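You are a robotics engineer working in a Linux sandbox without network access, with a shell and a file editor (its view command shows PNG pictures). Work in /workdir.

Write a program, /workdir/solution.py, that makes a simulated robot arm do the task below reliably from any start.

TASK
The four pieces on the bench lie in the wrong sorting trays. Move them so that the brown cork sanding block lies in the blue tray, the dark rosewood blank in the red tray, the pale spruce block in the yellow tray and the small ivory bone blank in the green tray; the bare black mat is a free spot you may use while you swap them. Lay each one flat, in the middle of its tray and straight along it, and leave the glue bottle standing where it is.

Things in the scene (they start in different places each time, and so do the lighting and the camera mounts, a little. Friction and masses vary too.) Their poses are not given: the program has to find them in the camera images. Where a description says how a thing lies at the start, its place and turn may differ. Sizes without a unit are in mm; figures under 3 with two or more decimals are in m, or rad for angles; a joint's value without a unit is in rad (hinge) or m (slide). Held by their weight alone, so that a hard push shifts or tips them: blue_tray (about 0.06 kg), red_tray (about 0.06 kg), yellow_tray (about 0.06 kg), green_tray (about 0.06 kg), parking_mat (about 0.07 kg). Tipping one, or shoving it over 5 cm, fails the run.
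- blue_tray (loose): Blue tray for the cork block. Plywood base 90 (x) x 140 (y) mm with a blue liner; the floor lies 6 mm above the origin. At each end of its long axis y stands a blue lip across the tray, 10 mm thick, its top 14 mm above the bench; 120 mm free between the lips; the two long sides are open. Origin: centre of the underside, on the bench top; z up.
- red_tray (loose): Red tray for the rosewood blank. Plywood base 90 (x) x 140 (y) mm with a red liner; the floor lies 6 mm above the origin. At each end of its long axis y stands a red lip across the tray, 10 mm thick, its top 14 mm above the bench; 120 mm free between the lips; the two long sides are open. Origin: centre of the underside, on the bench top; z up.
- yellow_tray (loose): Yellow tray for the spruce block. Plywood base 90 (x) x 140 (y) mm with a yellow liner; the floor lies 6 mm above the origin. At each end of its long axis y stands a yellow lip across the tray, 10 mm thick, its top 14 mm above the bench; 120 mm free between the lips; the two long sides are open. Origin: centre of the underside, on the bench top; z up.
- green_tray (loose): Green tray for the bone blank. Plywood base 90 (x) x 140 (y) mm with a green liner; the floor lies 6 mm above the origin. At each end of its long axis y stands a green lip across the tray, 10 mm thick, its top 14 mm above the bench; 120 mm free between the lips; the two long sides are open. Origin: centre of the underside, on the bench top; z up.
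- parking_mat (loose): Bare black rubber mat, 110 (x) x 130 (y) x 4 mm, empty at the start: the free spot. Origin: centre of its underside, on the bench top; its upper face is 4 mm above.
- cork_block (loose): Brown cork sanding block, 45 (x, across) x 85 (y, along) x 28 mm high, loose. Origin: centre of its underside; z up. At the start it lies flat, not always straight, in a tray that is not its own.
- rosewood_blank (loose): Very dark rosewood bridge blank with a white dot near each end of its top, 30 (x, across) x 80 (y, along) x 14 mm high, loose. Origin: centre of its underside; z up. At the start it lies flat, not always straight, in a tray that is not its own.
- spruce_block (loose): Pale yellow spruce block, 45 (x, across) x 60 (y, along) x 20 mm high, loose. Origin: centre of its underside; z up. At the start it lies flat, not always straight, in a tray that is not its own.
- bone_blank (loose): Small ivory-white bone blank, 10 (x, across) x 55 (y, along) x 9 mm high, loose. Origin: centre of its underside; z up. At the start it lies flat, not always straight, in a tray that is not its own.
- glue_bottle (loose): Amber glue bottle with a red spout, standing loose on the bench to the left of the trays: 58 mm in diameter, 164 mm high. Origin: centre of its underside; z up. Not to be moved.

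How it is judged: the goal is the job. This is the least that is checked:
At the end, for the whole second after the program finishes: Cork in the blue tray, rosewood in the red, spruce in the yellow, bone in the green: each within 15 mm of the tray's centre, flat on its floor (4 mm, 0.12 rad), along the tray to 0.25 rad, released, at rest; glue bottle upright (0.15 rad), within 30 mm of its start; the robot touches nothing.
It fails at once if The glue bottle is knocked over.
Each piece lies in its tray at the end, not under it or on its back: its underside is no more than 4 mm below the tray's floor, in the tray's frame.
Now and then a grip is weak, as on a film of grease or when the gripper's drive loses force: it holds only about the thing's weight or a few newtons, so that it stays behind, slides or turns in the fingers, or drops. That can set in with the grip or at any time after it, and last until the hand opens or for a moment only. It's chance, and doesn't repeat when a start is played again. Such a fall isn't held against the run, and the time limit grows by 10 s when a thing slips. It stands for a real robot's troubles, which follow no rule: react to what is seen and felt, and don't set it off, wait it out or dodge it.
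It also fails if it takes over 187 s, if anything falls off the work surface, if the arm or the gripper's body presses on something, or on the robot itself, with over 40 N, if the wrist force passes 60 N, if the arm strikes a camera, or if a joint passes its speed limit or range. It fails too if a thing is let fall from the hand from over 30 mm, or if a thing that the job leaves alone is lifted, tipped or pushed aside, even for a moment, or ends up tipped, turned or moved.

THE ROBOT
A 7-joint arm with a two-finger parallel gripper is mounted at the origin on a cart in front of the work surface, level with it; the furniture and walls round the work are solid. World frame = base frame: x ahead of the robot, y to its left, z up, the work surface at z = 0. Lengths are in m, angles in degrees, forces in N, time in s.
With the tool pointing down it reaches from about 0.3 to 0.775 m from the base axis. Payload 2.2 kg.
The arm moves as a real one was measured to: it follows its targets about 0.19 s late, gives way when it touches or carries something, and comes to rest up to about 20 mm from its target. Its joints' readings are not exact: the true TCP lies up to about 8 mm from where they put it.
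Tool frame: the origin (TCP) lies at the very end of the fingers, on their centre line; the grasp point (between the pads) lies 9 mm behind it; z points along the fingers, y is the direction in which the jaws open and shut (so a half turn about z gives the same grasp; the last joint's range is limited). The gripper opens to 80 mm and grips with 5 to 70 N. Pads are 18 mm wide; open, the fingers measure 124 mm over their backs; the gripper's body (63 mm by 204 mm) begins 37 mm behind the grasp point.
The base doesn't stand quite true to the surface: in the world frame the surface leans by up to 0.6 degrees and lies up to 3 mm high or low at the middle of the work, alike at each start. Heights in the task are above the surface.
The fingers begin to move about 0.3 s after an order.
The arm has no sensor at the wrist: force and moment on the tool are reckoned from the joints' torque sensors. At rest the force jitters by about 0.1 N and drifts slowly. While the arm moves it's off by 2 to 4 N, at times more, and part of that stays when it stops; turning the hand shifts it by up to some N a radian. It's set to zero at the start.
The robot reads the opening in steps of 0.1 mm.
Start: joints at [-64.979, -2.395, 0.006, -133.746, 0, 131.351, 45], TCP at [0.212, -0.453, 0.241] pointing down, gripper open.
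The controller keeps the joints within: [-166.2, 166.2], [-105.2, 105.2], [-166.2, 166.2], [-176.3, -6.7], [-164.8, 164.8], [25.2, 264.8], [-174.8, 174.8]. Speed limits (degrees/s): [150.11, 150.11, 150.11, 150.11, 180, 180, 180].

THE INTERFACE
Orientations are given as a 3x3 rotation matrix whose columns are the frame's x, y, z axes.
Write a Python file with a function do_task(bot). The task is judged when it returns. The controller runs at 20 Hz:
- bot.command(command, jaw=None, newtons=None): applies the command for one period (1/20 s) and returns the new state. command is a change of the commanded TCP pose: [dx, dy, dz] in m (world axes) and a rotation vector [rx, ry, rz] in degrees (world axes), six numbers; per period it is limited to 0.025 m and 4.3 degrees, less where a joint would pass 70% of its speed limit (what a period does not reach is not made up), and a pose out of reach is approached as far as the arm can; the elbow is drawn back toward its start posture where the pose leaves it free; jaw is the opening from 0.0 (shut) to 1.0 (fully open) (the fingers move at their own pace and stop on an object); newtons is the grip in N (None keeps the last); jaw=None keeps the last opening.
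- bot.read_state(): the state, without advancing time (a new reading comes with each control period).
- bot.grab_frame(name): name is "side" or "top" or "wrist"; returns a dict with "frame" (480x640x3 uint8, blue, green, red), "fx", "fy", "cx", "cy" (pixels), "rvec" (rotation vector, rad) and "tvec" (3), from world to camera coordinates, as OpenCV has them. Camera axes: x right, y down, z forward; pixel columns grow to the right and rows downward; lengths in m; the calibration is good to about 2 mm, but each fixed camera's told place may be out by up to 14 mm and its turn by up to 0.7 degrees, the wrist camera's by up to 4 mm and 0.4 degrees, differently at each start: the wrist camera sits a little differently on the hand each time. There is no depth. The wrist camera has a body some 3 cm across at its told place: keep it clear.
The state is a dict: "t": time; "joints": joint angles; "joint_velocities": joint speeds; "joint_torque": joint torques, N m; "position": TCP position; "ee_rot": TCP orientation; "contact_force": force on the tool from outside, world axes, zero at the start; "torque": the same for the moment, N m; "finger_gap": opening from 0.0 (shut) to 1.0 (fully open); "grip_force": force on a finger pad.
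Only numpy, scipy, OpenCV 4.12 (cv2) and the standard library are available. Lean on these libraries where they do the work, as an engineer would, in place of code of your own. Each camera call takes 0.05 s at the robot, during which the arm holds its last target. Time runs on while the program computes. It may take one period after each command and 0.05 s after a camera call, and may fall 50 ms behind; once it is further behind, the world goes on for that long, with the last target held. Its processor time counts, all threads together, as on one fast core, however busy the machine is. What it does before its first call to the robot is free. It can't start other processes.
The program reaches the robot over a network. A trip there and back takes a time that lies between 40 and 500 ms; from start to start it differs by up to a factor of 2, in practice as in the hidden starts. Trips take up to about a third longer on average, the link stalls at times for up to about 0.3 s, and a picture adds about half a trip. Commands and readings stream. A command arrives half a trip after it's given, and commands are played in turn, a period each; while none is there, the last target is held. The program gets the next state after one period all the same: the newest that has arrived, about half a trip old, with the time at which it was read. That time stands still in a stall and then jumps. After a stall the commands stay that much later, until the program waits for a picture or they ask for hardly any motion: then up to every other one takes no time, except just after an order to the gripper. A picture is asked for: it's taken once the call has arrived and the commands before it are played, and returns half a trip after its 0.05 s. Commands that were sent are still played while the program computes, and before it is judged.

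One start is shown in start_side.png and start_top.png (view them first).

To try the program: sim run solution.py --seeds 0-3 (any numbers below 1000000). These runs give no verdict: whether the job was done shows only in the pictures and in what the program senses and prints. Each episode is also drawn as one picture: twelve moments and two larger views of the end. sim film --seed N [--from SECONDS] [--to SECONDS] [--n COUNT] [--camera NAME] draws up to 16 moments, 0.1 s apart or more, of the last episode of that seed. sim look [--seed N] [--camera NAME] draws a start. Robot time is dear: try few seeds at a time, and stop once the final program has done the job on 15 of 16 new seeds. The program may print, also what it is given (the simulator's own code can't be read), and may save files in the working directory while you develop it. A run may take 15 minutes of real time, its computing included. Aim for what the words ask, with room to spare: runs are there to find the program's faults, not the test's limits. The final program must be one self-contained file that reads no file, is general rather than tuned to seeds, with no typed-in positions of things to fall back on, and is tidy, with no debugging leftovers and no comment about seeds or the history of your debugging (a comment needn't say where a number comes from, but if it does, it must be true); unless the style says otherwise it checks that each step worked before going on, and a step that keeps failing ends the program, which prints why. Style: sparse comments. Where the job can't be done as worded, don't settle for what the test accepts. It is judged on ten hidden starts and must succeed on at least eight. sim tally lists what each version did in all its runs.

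View /workdir/start_side.png

View /workdir/start_top.png

```bash
cd /workdir; ls -la; sim --help; sim run --help; sim look --help; nproc; python3 -c "import cv2,scipy;print(cv2.__version__,scipy.__version__)"
```

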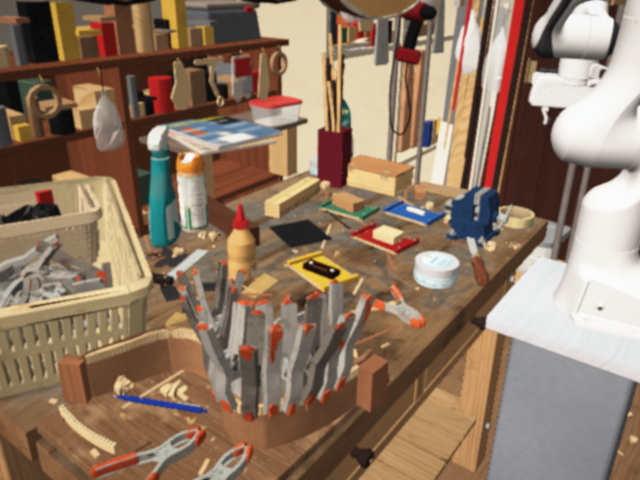

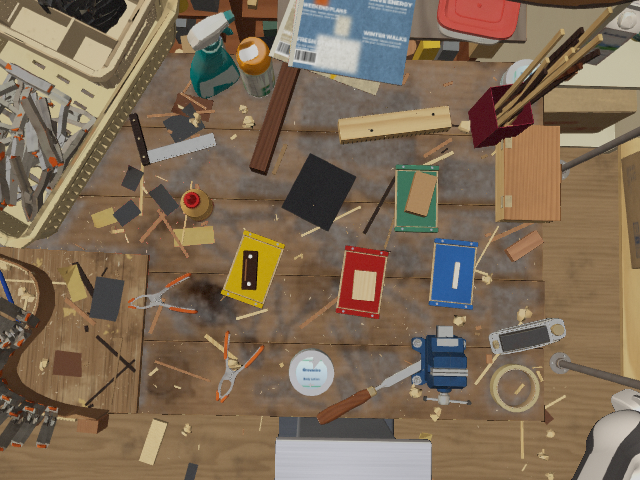

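```text
total 968
drwxr-xr-x  3 agent agent   4096 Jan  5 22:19 .
drwxr-xr-x 23 root  root    4096 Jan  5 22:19 ..
drwxr-xr-x  2 agent agent   4096 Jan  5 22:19 pics
-rw-r--r--  1 agent agent 482707 Jan  1  1970 start_side.png
-rw-r--r--  1 agent agent 494255 Jan  1  1970 start_top.png
usage: sim [-h] {run,look,film,tally} ...

positional arguments:
  {run,look,film,tally}

options:
  -h, --help            show this help message and exit
usage: sim run [-h] [--seeds SEEDS] [--film] program

positional arguments:
  program

options:
  -h, --help     show this help message and exit
  --seeds SEEDS
  --film
usage: sim look [-h] [--seed SEED] [--camera CAMERA]

options:
  -h, --help       show this help message and exit
  --seed SEED
  --camera CAMERA
4
4.12.0 1.16.1
```

```bash
cd /workdir; for s in 1 2 3 4 5 6; do sim look --seed $s --camera top; done; sim look --seed 1 --camera wrist; ls pics; sim film --help; sim tally
```

```text
picture: /workdir/pics/look_1.png
picture: /workdir/pics/look_2.png
picture: /workdir/pics/look_3.png
picture: /workdir/pics/look_4.png
picture: /workdir/pics/look_5.png
picture: /workdir/pics/look_6.png
picture: /workdir/pics/look_7.png
look_1.png
look_2.png
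look_3.png
look_4.png
look_5.png
look_6.png
look_7.png
usage: sim film [-h] [--seed SEED] [--from START] [--to STOP] [--n N]
                [--camera CAMERA]

options:
  -h, --help       show this help message and exit
  --seed SEED
  --from START
  --to STOP
  --n N
  --camera CAMERA
no runs yet
```

```bash
cd /workdir; python3 -c "
import cv2,numpy as np
I=[cv2.imread(f'pics/look_{i}.png') for i in range(1,8)]
print([i.shape for i in I])
cv2.imwrite('m.png',np.vstack([np.hstack(I[0:2]),np.hstack(I[2:4]),np.hstack(I[4:6])]))"
```

View /workdir/m.png

View /workdir/pics/look_7.png

```text
[(480, 640, 3), (480, 640, 3), (480, 640, 3), (480, 640, 3), (480, 640, 3), (480, 640, 3), (480, 640, 3)]
```

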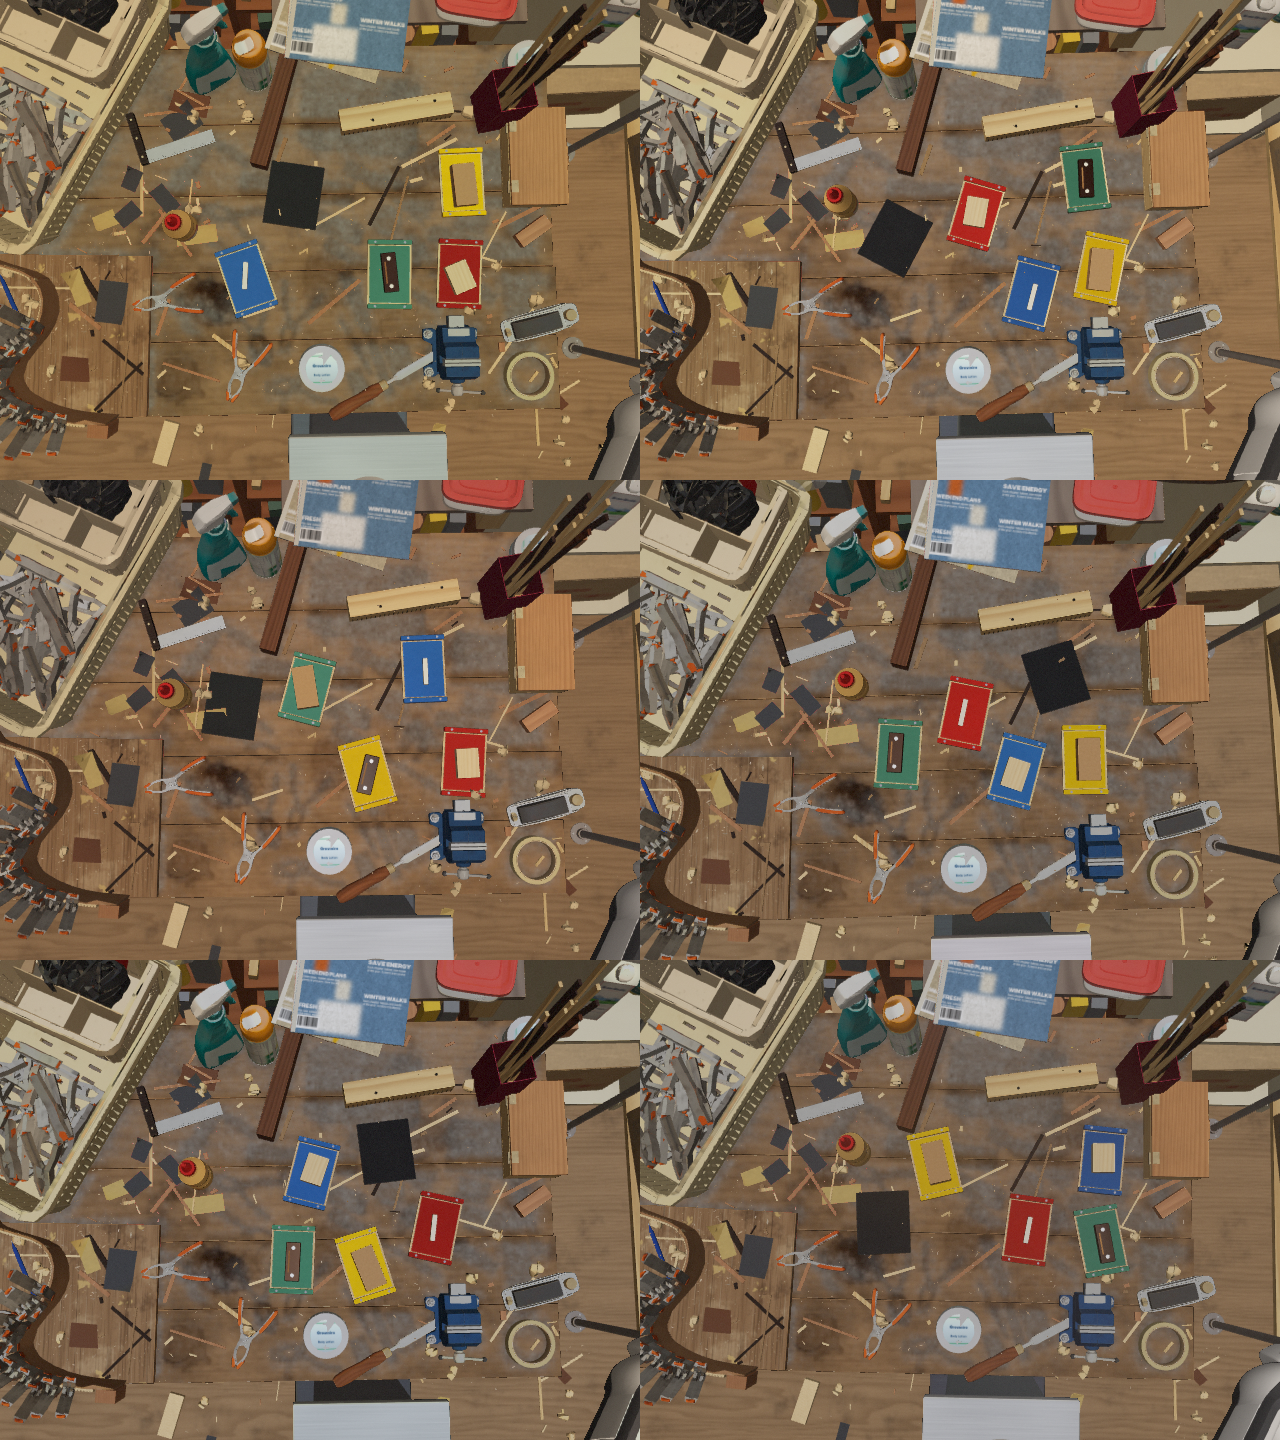

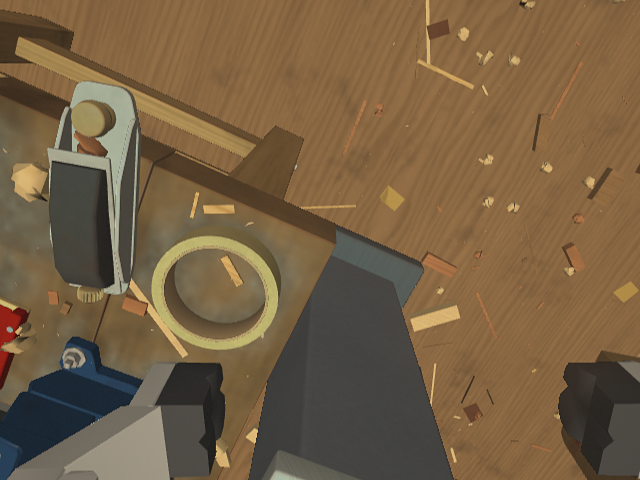

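```bash
cd /workdir; mkdir -p data; cat > probe0.py <<'E'
import numpy as np, cv2, pickle, time
def do_task(bot):
    np.set_printoptions(precision=4,suppress=True)
    s=bot.read_state(); print(s)
    D={'s':s}
    for n in ['top','side','wrist']:
        f=bot.grab_frame(n); D[n]=f
        R=cv2.Rodrigues(np.array(f['rvec'],float))[0]; c=-R.T@np.array(f['tvec'])
        print(n,{k:v for k,v in f.items() if k!='frame'},c,R.T,bot.read_state()['t'])
    E=np.array(s['ee_rot']); print(E.T@(c-s['position']),E.T@R.T)
    pickle.dump(D,open('data/s_%d.pkl'%(int(abs(c[0])*1e8)%100000),'wb'))
E
sim run probe0.py --seeds 0-3; ls data
```

```text
seed 0: ran (1.77 s)
  peaks (forces smoothed over 0.04 s; joint_speed as a share of its limit): {'wrist_N': 0.05, 'joint_speed': 0.0}
  printed:
    {'t': 0.0, 'joints': array([ -64.9808,   -1.9289,    0.0089, -133.6997,   -0.0002,  131.3495,
             45.0032]), 'joint_velocities': array([-0.1699, -0.0528, -0.1563, -0.0003,  0.0656,  0.2489,  0.0333]), 'joint_torque': array([ -0.1531, -27.9549,  -0.1577,  21.3169,   0.4651,   2.4511,
            -0.0323]), 'position': array([ 0.2113, -0.4526,  0.2375]), 'ee_rot': array([[ 0.423 , -0.9061, -0.0031],
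           [-0.9061, -0.423 ,  0.0067],
           [-0.0074,  0.    , -1.    ]]), 'contact_force': array([0., 0., 0.]), 'torque': array([-0.0017, -0.0011, -0.0026]), 'grip_force': 0.0, 'finger_gap': 0.9993043478260869}
    top {'fx': 660.1176819302352, 'fy': 660.1176819302352, 'cx': 318.53087849865415, 'cy': 243.44331672087932, 'rvec': array([ 2.1726, -2.179 ,  0.0992]), 'tvec': array([0.1173, 0.5683, 1.3045])} [0.449  0.1172 1.3503] [[-0.003  -0.9959  0.0899]
     [-1.      0.0029 -0.0012]
     [ 0.0009 -0.09   -0.9959]] 0.1167
    side {'fx': 572.3611352216149, 'fy': 572.3611352216149, 'cx': 324.716268585107, 'cy': 229.86614821731177, 'rvec': array([ 0.7098, -2.26  ,  1.4772]), 'tvec': array([0.4946, 0.1114, 1.116 ])} [-0.174   1.0802  0.5528] [[-0.8141 -0.2178  0.5384]
     [-0.5805  0.3316 -0.7436]
     [-0.0166 -0.9179 -0.3964]] 0.2583
    wrist {'fx': 455.2572056271586, 'fy': 455.2572056271586, 'cx': 319.4644487807736, 'cy': 234.01634761605877, 'rvec': array([-0.6593,  2.9615,  0.4823]), 'tvec': array([0.0187, 0.4318, 0.4904])} [ 0.2565 -0.5039  0.3281] [[-0.9056 -0.4024 -0.1343]
     [-0.4242  0.8587  0.2874]
     [-0.0004  0.3173 -0.9483]] 0.4417
    [ 0.0649 -0.0192 -0.0911] [[ 0.0013 -0.9506 -0.3103]
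     [ 1.      0.0014  0.0001]
     [ 0.0004 -0.3103  0.9506]]
seed 1: ran (1.77 s)
  peaks (forces smoothed over 0.04 s; joint_speed as a share of its limit): {'wrist_N': 0.05, 'joint_speed': 0.0}
  printed:
    {'t': 0.0, 'joints': array([ -64.9788,   -1.9271,    0.0061, -133.7017,    0.0004,  131.3547,
             44.9993]), 'joint_velocities': array([-0.1453,  0.0097,  0.1646,  0.1453,  0.0867,  0.1213,  0.0815]), 'joint_torque': array([ -0.1505, -27.9352,  -0.1483,  21.3403,   0.4826,   2.4586,
            -0.0326]), 'position': array([ 0.2113, -0.4527,  0.2375]), 'ee_rot': array([[ 0.423 , -0.9061, -0.0031],
           [-0.9061, -0.4231,  0.0066],
           [-0.0073, -0.    , -1.    ]]), 'contact_force': array([0., 0., 0.]), 'torque': array([ 0.0025, -0.0058,  0.0017]), 'grip_force': 0.0, 'finger_gap': 0.9993043478260869}
    top {'fx': 660.1176819302352, 'fy': 660.1176819302352, 'cx': 318.53087849865415, 'cy': 243.44331672087932, 'rvec': array([ 2.1671, -2.2087,  0.073 ]), 'tvec': array([0.118 , 0.5244, 1.3075])} [0.439  0.1096 1.3394] [[-0.019  -0.9976  0.0661]
     [-0.9998  0.019  -0.0012]
     [-0.0001 -0.0661 -0.9978]] 0.1167
    side {'fx': 572.3611352216149, 'fy': 572.3611352216149, 'cx': 324.716268585107, 'cy': 229.86614821731177, 'rvec': array([ 0.7009, -2.2912,  1.4739]), 'tvec': array([0.4876, 0.1166, 1.1322])} [-0.1563  1.0843  0.5771] [[-0.8257 -0.226   0.5169]
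     [-0.5641  0.3448 -0.7503]
     [-0.0087 -0.9111 -0.4122]] 0.2833
    wrist {'fx': 455.2572056271586, 'fy': 455.2572056271586, 'cx': 319.4644487807736, 'cy': 234.01634761605877, 'rvec': array([-0.6593,  2.9615,  0.4823]), 'tvec': array([0.0187, 0.4318, 0.4904])} [ 0.2565 -0.5039  0.3281] [[-0.9056 -0.4024 -0.1343]
     [-0.4242  0.8587  0.2874]
     [-0.0004  0.3173 -0.9483]] 0.4417
    [ 0.0649 -0.0193 -0.0911] [[ 0.0013 -0.9506 -0.3103]
     [ 1.      0.0013  0.0001]
     [ 0.0004 -0.3103  0.9506]]
seed 2: ran (1.83 s)
  peaks (forces smoothed over 0.04 s; joint_speed as a share of its limit): {'wrist_N': 0.05, 'joint_speed': 0.0}
  printed:
    {'t': 0.0, 'joints': array([ -64.9761,   -1.927 ,    0.0074, -133.6999,   -0.0018,  131.3563,
             45.0006]), 'joint_velocities': array([ 0.1032,  0.0768,  0.0838, -0.1229,  0.0659,  0.0354,  0.0295]), 'joint_torque': array([ -0.1535, -27.9533,  -0.1777,  21.3167,   0.4705,   2.4524,
            -0.0536]), 'position': array([ 0.2114, -0.4527,  0.2375]), 'ee_rot': array([[ 0.4231, -0.9061, -0.0031],
           [-0.906 , -0.4231,  0.0066],
           [-0.0073,  0.    , -1.    ]]), 'contact_force': array([0., 0., 0.]), 'torque': array([ 0.0006,  0.0033, -0.0018]), 'grip_force': 0.0, 'finger_gap': 0.9993043478260869}
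    top {'fx': 660.1176819302352, 'fy': 660.1176819302352, 'cx': 318.53087849865415, 'cy': 243.44331672087932, 'rvec': array([ 2.1379, -2.2051,  0.0921]), 'tvec': array([0.122 , 0.5521, 1.3316])} [0.432  0.0982 1.3771] [[-0.0306 -0.9954  0.0911]
     [-0.9995  0.0312  0.0049]
     [-0.0077 -0.0909 -0.9958]] 0.2167
    side {'fx': 572.3611352216149, 'fy': 572.3611352216149, 'cx': 324.716268585107, 'cy': 229.86614821731177, 'rvec': array([ 0.705 , -2.2537,  1.4554]), 'tvec': array([0.5366, 0.122 , 1.1063])} [-0.149   1.0842  0.5736] [[-0.8083 -0.2106  0.5499]
     [-0.5878  0.3429 -0.7327]
     [-0.0343 -0.9155 -0.4009]] 0.35
    wrist {'fx': 455.2572056271586, 'fy': 455.2572056271586, 'cx': 319.4644487807736, 'cy': 234.01634761605877, 'rvec': array([-0.6593,  2.9615,  0.4823]), 'tvec': array([0.0187, 0.4318, 0.4904])} [ 0.2565 -0.5039  0.3281] [[-0.9056 -0.4024 -0.1343]
     [-0.4242  0.8587  0.2874]
     [-0.0004  0.3173 -0.9483]] 0.5
    [ 0.0648 -0.0192 -0.0911] [[ 0.0012 -0.9506 -0.3103]
     [ 1.      0.0012  0.    ]
     [ 0.0004 -0.3103  0.9506]]
seed 3: ran (1.87 s)
  peaks (forces smoothed over 0.04 s; joint_speed as a share of its limit): {'wrist_N': 0.05, 'joint_speed': 0.0}
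  printed:
    {'t': 0.0, 'joints': array([ -64.978 ,   -1.9274,    0.0054, -133.7001,    0.0031,  131.3537,
             45.0012]), 'joint_velocities': array([ 0.0154,  0.11  , -0.0502, -0.0837, -0.0156, -0.1087,  0.0075]), 'joint_torque': array([ -0.1335, -27.9449,  -0.1674,  21.2987,   0.4699,   2.4638,
            -0.0285]), 'position': array([ 0.2113, -0.4527,  0.2375]), 'ee_rot': array([[ 0.423 , -0.9061, -0.0031],
           [-0.9061, -0.423 ,  0.0066],
           [-0.0073, -0.    , -1.    ]]), 'contact_force': array([0., 0., 0.]), 'torque': array([-0.0017, -0.0024, -0.0036]), 'grip_force': 0.0, 'finger_gap': 0.9993043478260869}
    top {'fx': 660.1176819302352, 'fy': 660.1176819302352, 'cx': 318.53087849865415, 'cy': 243.44331672087932, 'rvec': array([ 2.1712, -2.1978,  0.082 ]), 'tvec': array([0.1025, 0.5448, 1.334 ])} [0.4464 0.0983 1.3704] [[-0.0122 -0.9972  0.0736]
     [-0.9999  0.0121 -0.0018]
     [ 0.0009 -0.0736 -0.9973]] 0.1417
    side {'fx': 572.3611352216149, 'fy': 572.3611352216149, 'cx': 324.716268585107, 'cy': 229.86614821731177, 'rvec': array([ 0.7847, -2.2495,  1.4859]), 'tvec': array([0.5079, 0.1486, 1.1203])} [-0.1746  1.0853  0.5716] [[-0.7929 -0.2621  0.5501]
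     [-0.6088  0.3034 -0.733 ]
     [ 0.0252 -0.9161 -0.4002]] 0.35
    wrist {'fx': 455.2572056271586, 'fy': 455.2572056271586, 'cx': 319.4644487807736, 'cy': 234.01634761605877, 'rvec': array([-0.6593,  2.9615,  0.4823]), 'tvec': array([0.0187, 0.4318, 0.4904])} [ 0.2565 -0.5039  0.3281] [[-0.9056 -0.4024 -0.1343]
     [-0.4242  0.8587  0.2874]
     [-0.0004  0.3173 -0.9483]] 0.525
    [ 0.0649 -0.0193 -0.0911] [[ 0.0013 -0.9506 -0.3103]
     [ 1.      0.0014  0.0001]
     [ 0.0003 -0.3103  0.9506]]
4 run
s_49828.pkl
s_49965.pkl
s_50256.pkl
s_50276.pkl
```

```bash
cd /workdir; for s in $(seq 10 45); do sim look --seed $s --camera top; done | tail -1; python3 -c "
import cv2,numpy as np
I=[cv2.imread(f'pics/look_{i}.png')[90:370,130:570] for i in range(8,44)]
for k,i in enumerate(I): cv2.putText(i,str(k+10),(5,20),0,.7,(255,255,255),2)
cv2.imwrite('m.png',np.vstack([np.hstack(I[k:k+4]) for k in range(0,20,4)]))
cv2.imwrite('m2.png',np.vstack([np.hstack(I[k:k+4]) for k in range(20,36,4)]))
cv2.imwrite('m3.png',cv2.resize(cv2.imread('start_side.png')[100:320,200:560],None,fx=3.5,fy=3.5,interpolation=cv2.INTER_CUBIC))"
```

View /workdir/m.png

View /workdir/m2.png

View /workdir/m3.png

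```text
picture: /workdir/pics/look_43.png
```

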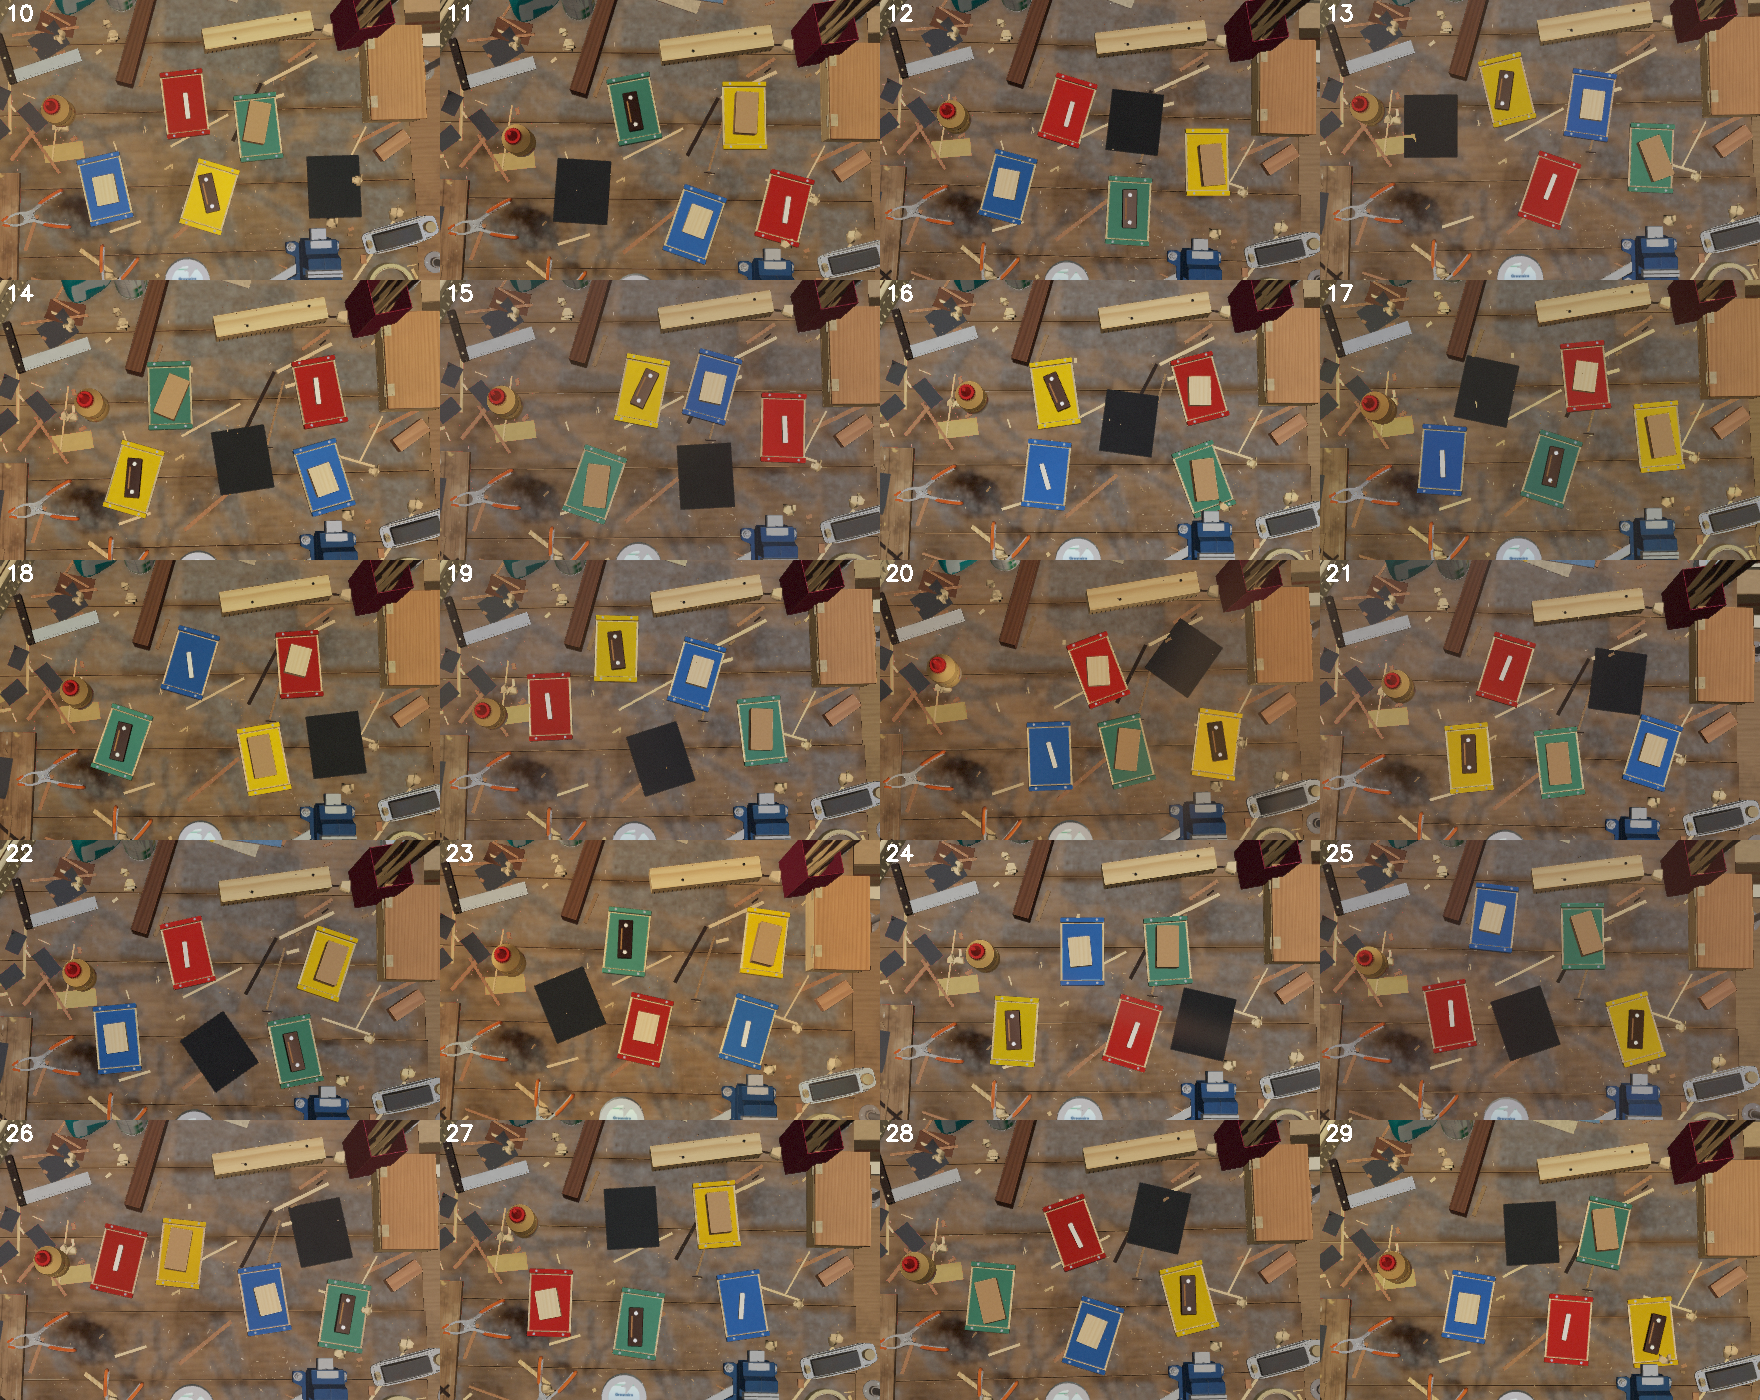

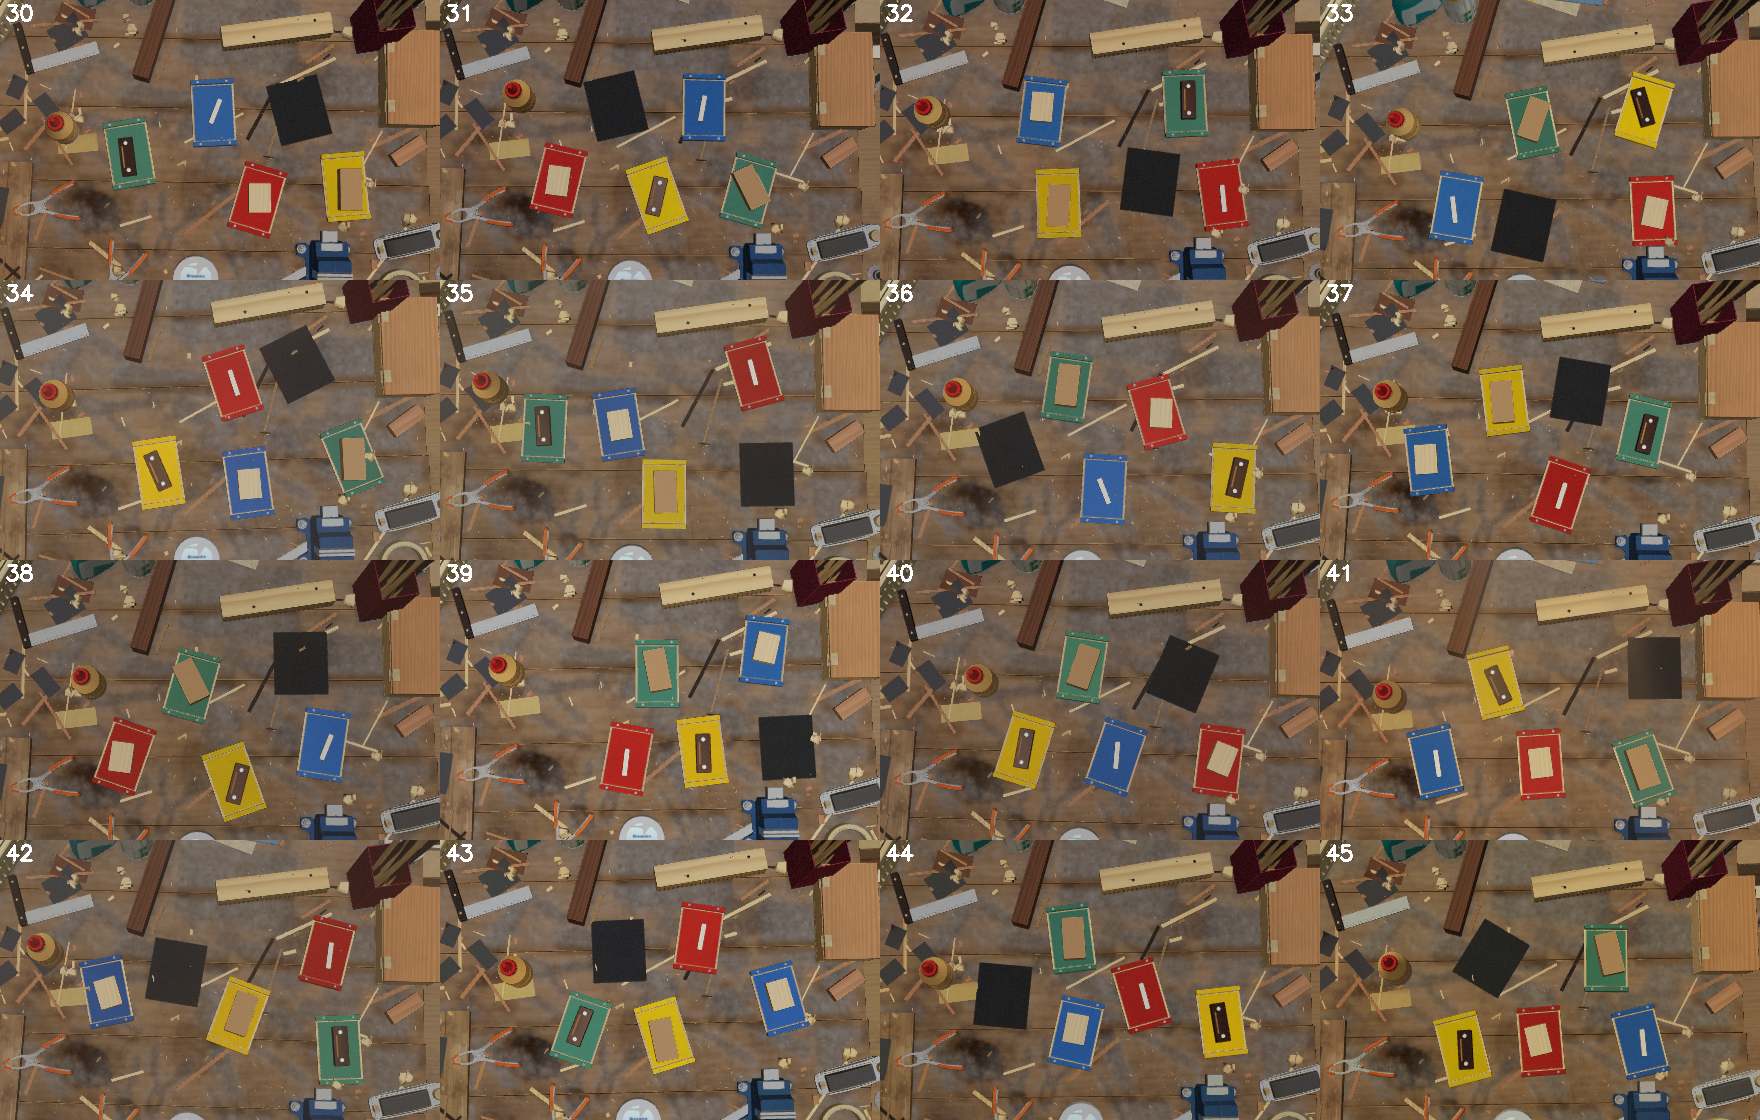

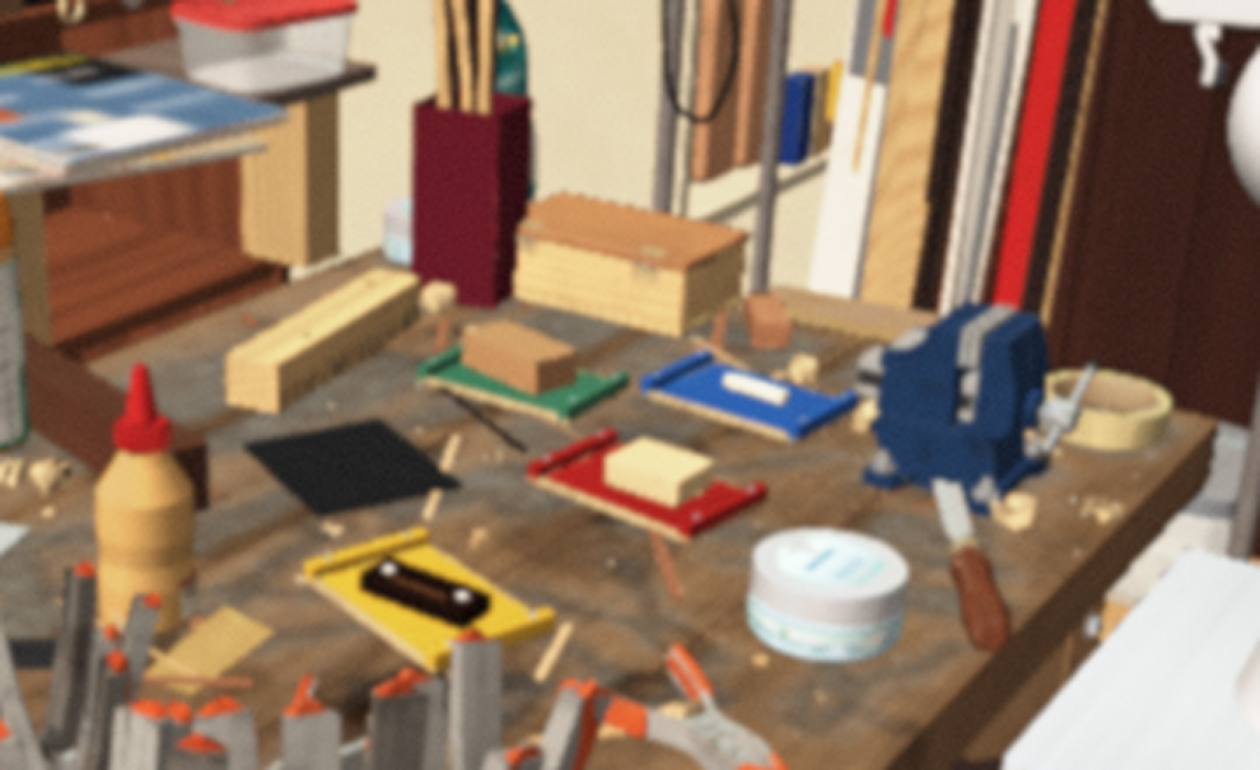

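```bash
cd /workdir; python3 -c "
import cv2,numpy as np,pickle,glob
for f in glob.glob('data/s_*'):
    D=pickle.load(open(f,'rb')); print(f,D['top']['tvec'])
    if abs(D['top']['tvec'][1]-.5683)<1e-3:
        pickle.dump(D,open('data/seed0.pkl','wb'))
        a=cv2.resize(D['top']['frame'][60:420,380:600],None,fx=3,fy=3,interpolation=cv2.INTER_CUBIC)
        b=cv2.resize(D['side']['frame'][100:280,300:520],None,fx=6,fy=6,interpolation=cv2.INTER_CUBIC)
        cv2.imwrite('m.png',np.hstack([a,b]))
"
```

View /workdir/m.png

```text
data/s_49965.pkl [0.10247765 0.54484436 1.33404535]
data/s_50276.pkl [0.11798111 0.52441454 1.30753818]
data/s_49828.pkl [0.11734049 0.56830272 1.30453669]
data/s_50256.pkl [0.12202981 0.5521012  1.33157308]
```

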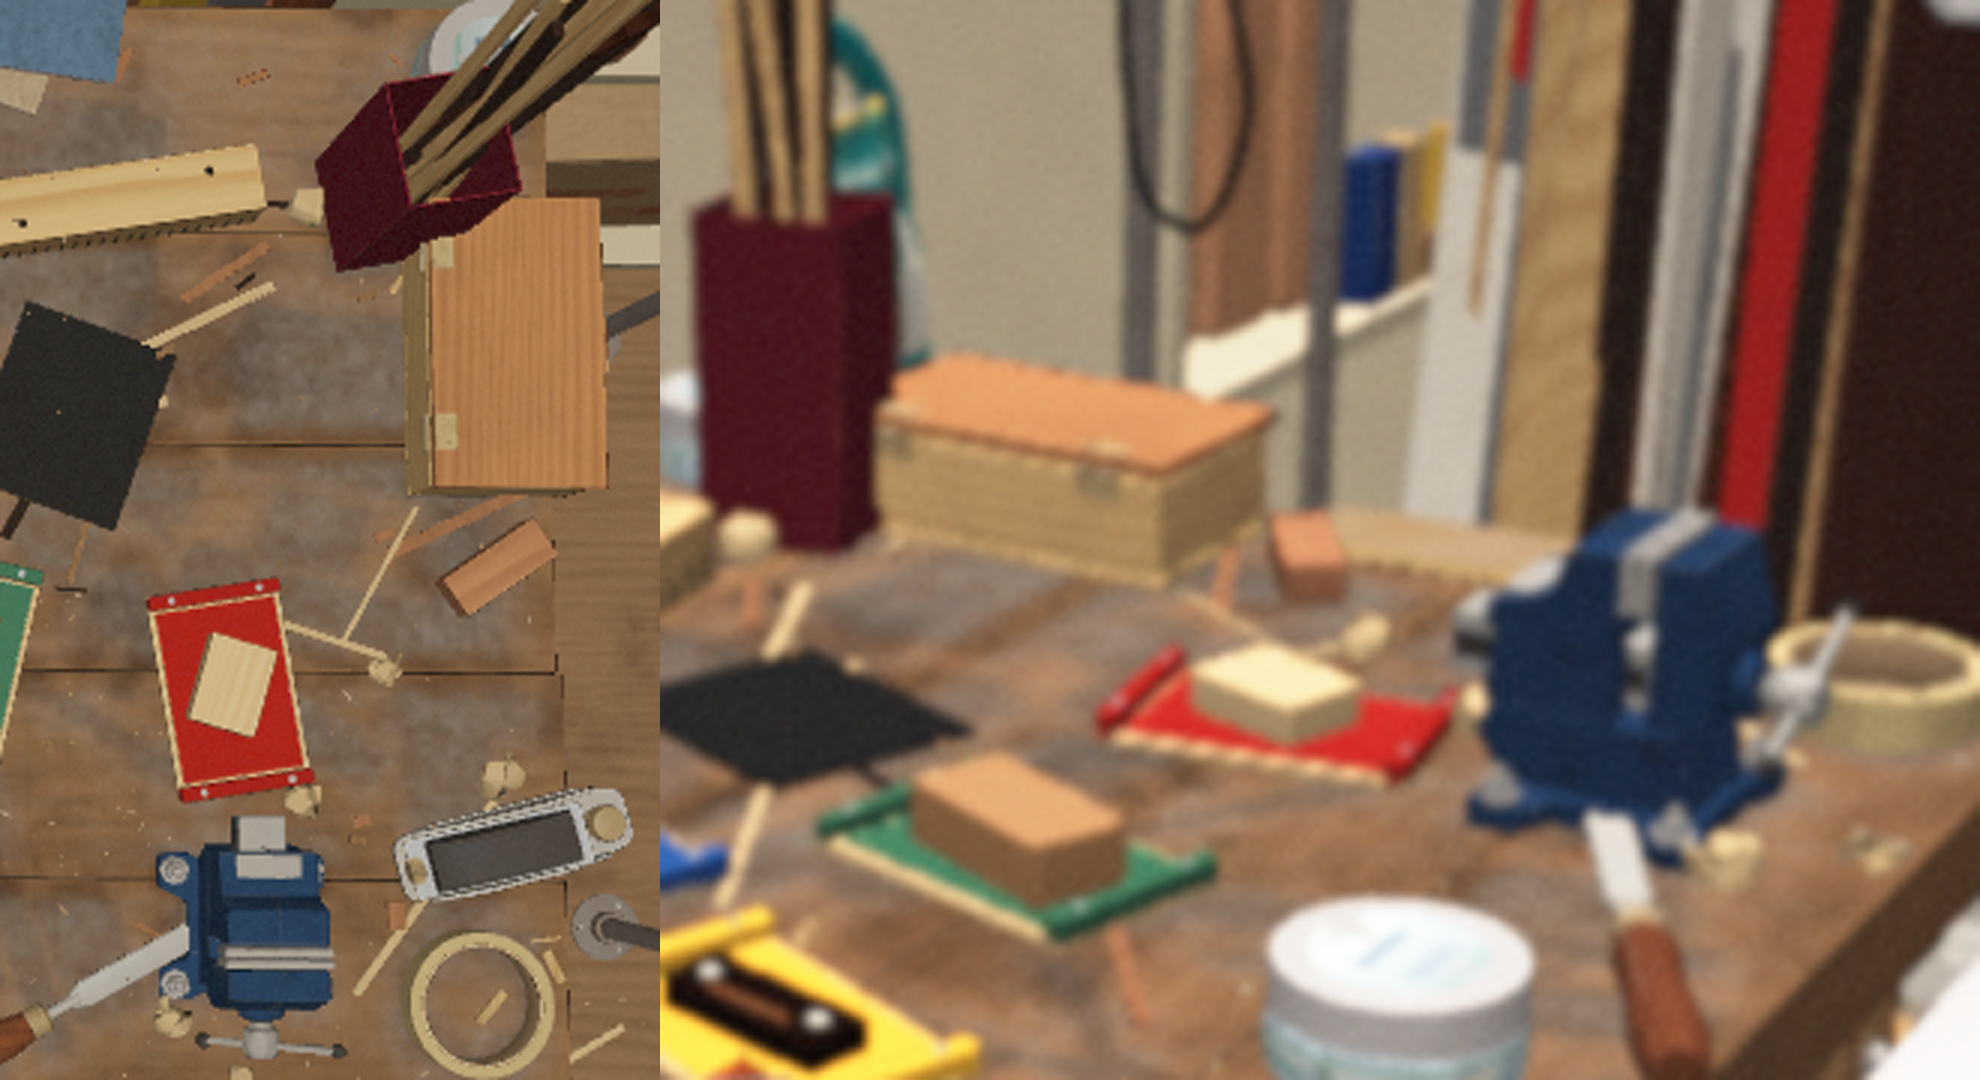

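```bash
cd /workdir; cat > tri.py <<'E'
import cv2,numpy as np,pickle
np.set_printoptions(precision=3,suppress=True)
D=pickle.load(open('data/seed0.pkl','rb'))
def P(f):
    K=np.array([[f['fx'],0,f['cx']],[0,f['fy'],f['cy']],[0,0,1]]);return K@np.c_[cv2.Rodrigues(f['rvec'])[0],f['tvec']]
for n,a,b in [('box top near',(433,485),(1165,472)),('box bot near',(408,494),(1165,588)),('box top far-y',(607,487),(1275,410)),('box top far x',(430,200),(875,398)),('pot bottom',(337,270),(840,550)),('pot top',(412,205),(840,222)),('pot b2',(316,160),(700,535)),('vice slide',(235,818),(1460,605)),('vice jaw',(220,958),(1635,570)),('anvil',(238,855),(1510,585)),('tray corner',(183,800),(1400,775))]:
    a=np.array([380+(a[0]-1)/3,60+(a[1]-1)/3]);b=np.array([300+(b[0]-662.5)/6,100+(b[1]-2.5)/6])
    X=cv2.triangulatePoints(P(D['top']),P(D['side']),a,b).ravel();print(n,X[:3]/X[3])
E
python3 tri.py
```

```text
box top near [ 0.611 -0.298  0.031]
box bot near [ 0.612 -0.3   -0.029]
box top far-y [ 0.611 -0.414  0.032]
box top far x [ 0.798 -0.305  0.036]
pot bottom [ 0.772 -0.253 -0.026]
pot top [ 0.773 -0.257  0.141]
pot b2 [ 0.852 -0.242 -0.03 ]
vice slide [ 0.39  -0.157  0.052]
vice jaw [ 0.306 -0.137  0.09 ]
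anvil [ 0.367 -0.155  0.066]
tray corner [ 0.401 -0.135 -0.02 ]
```

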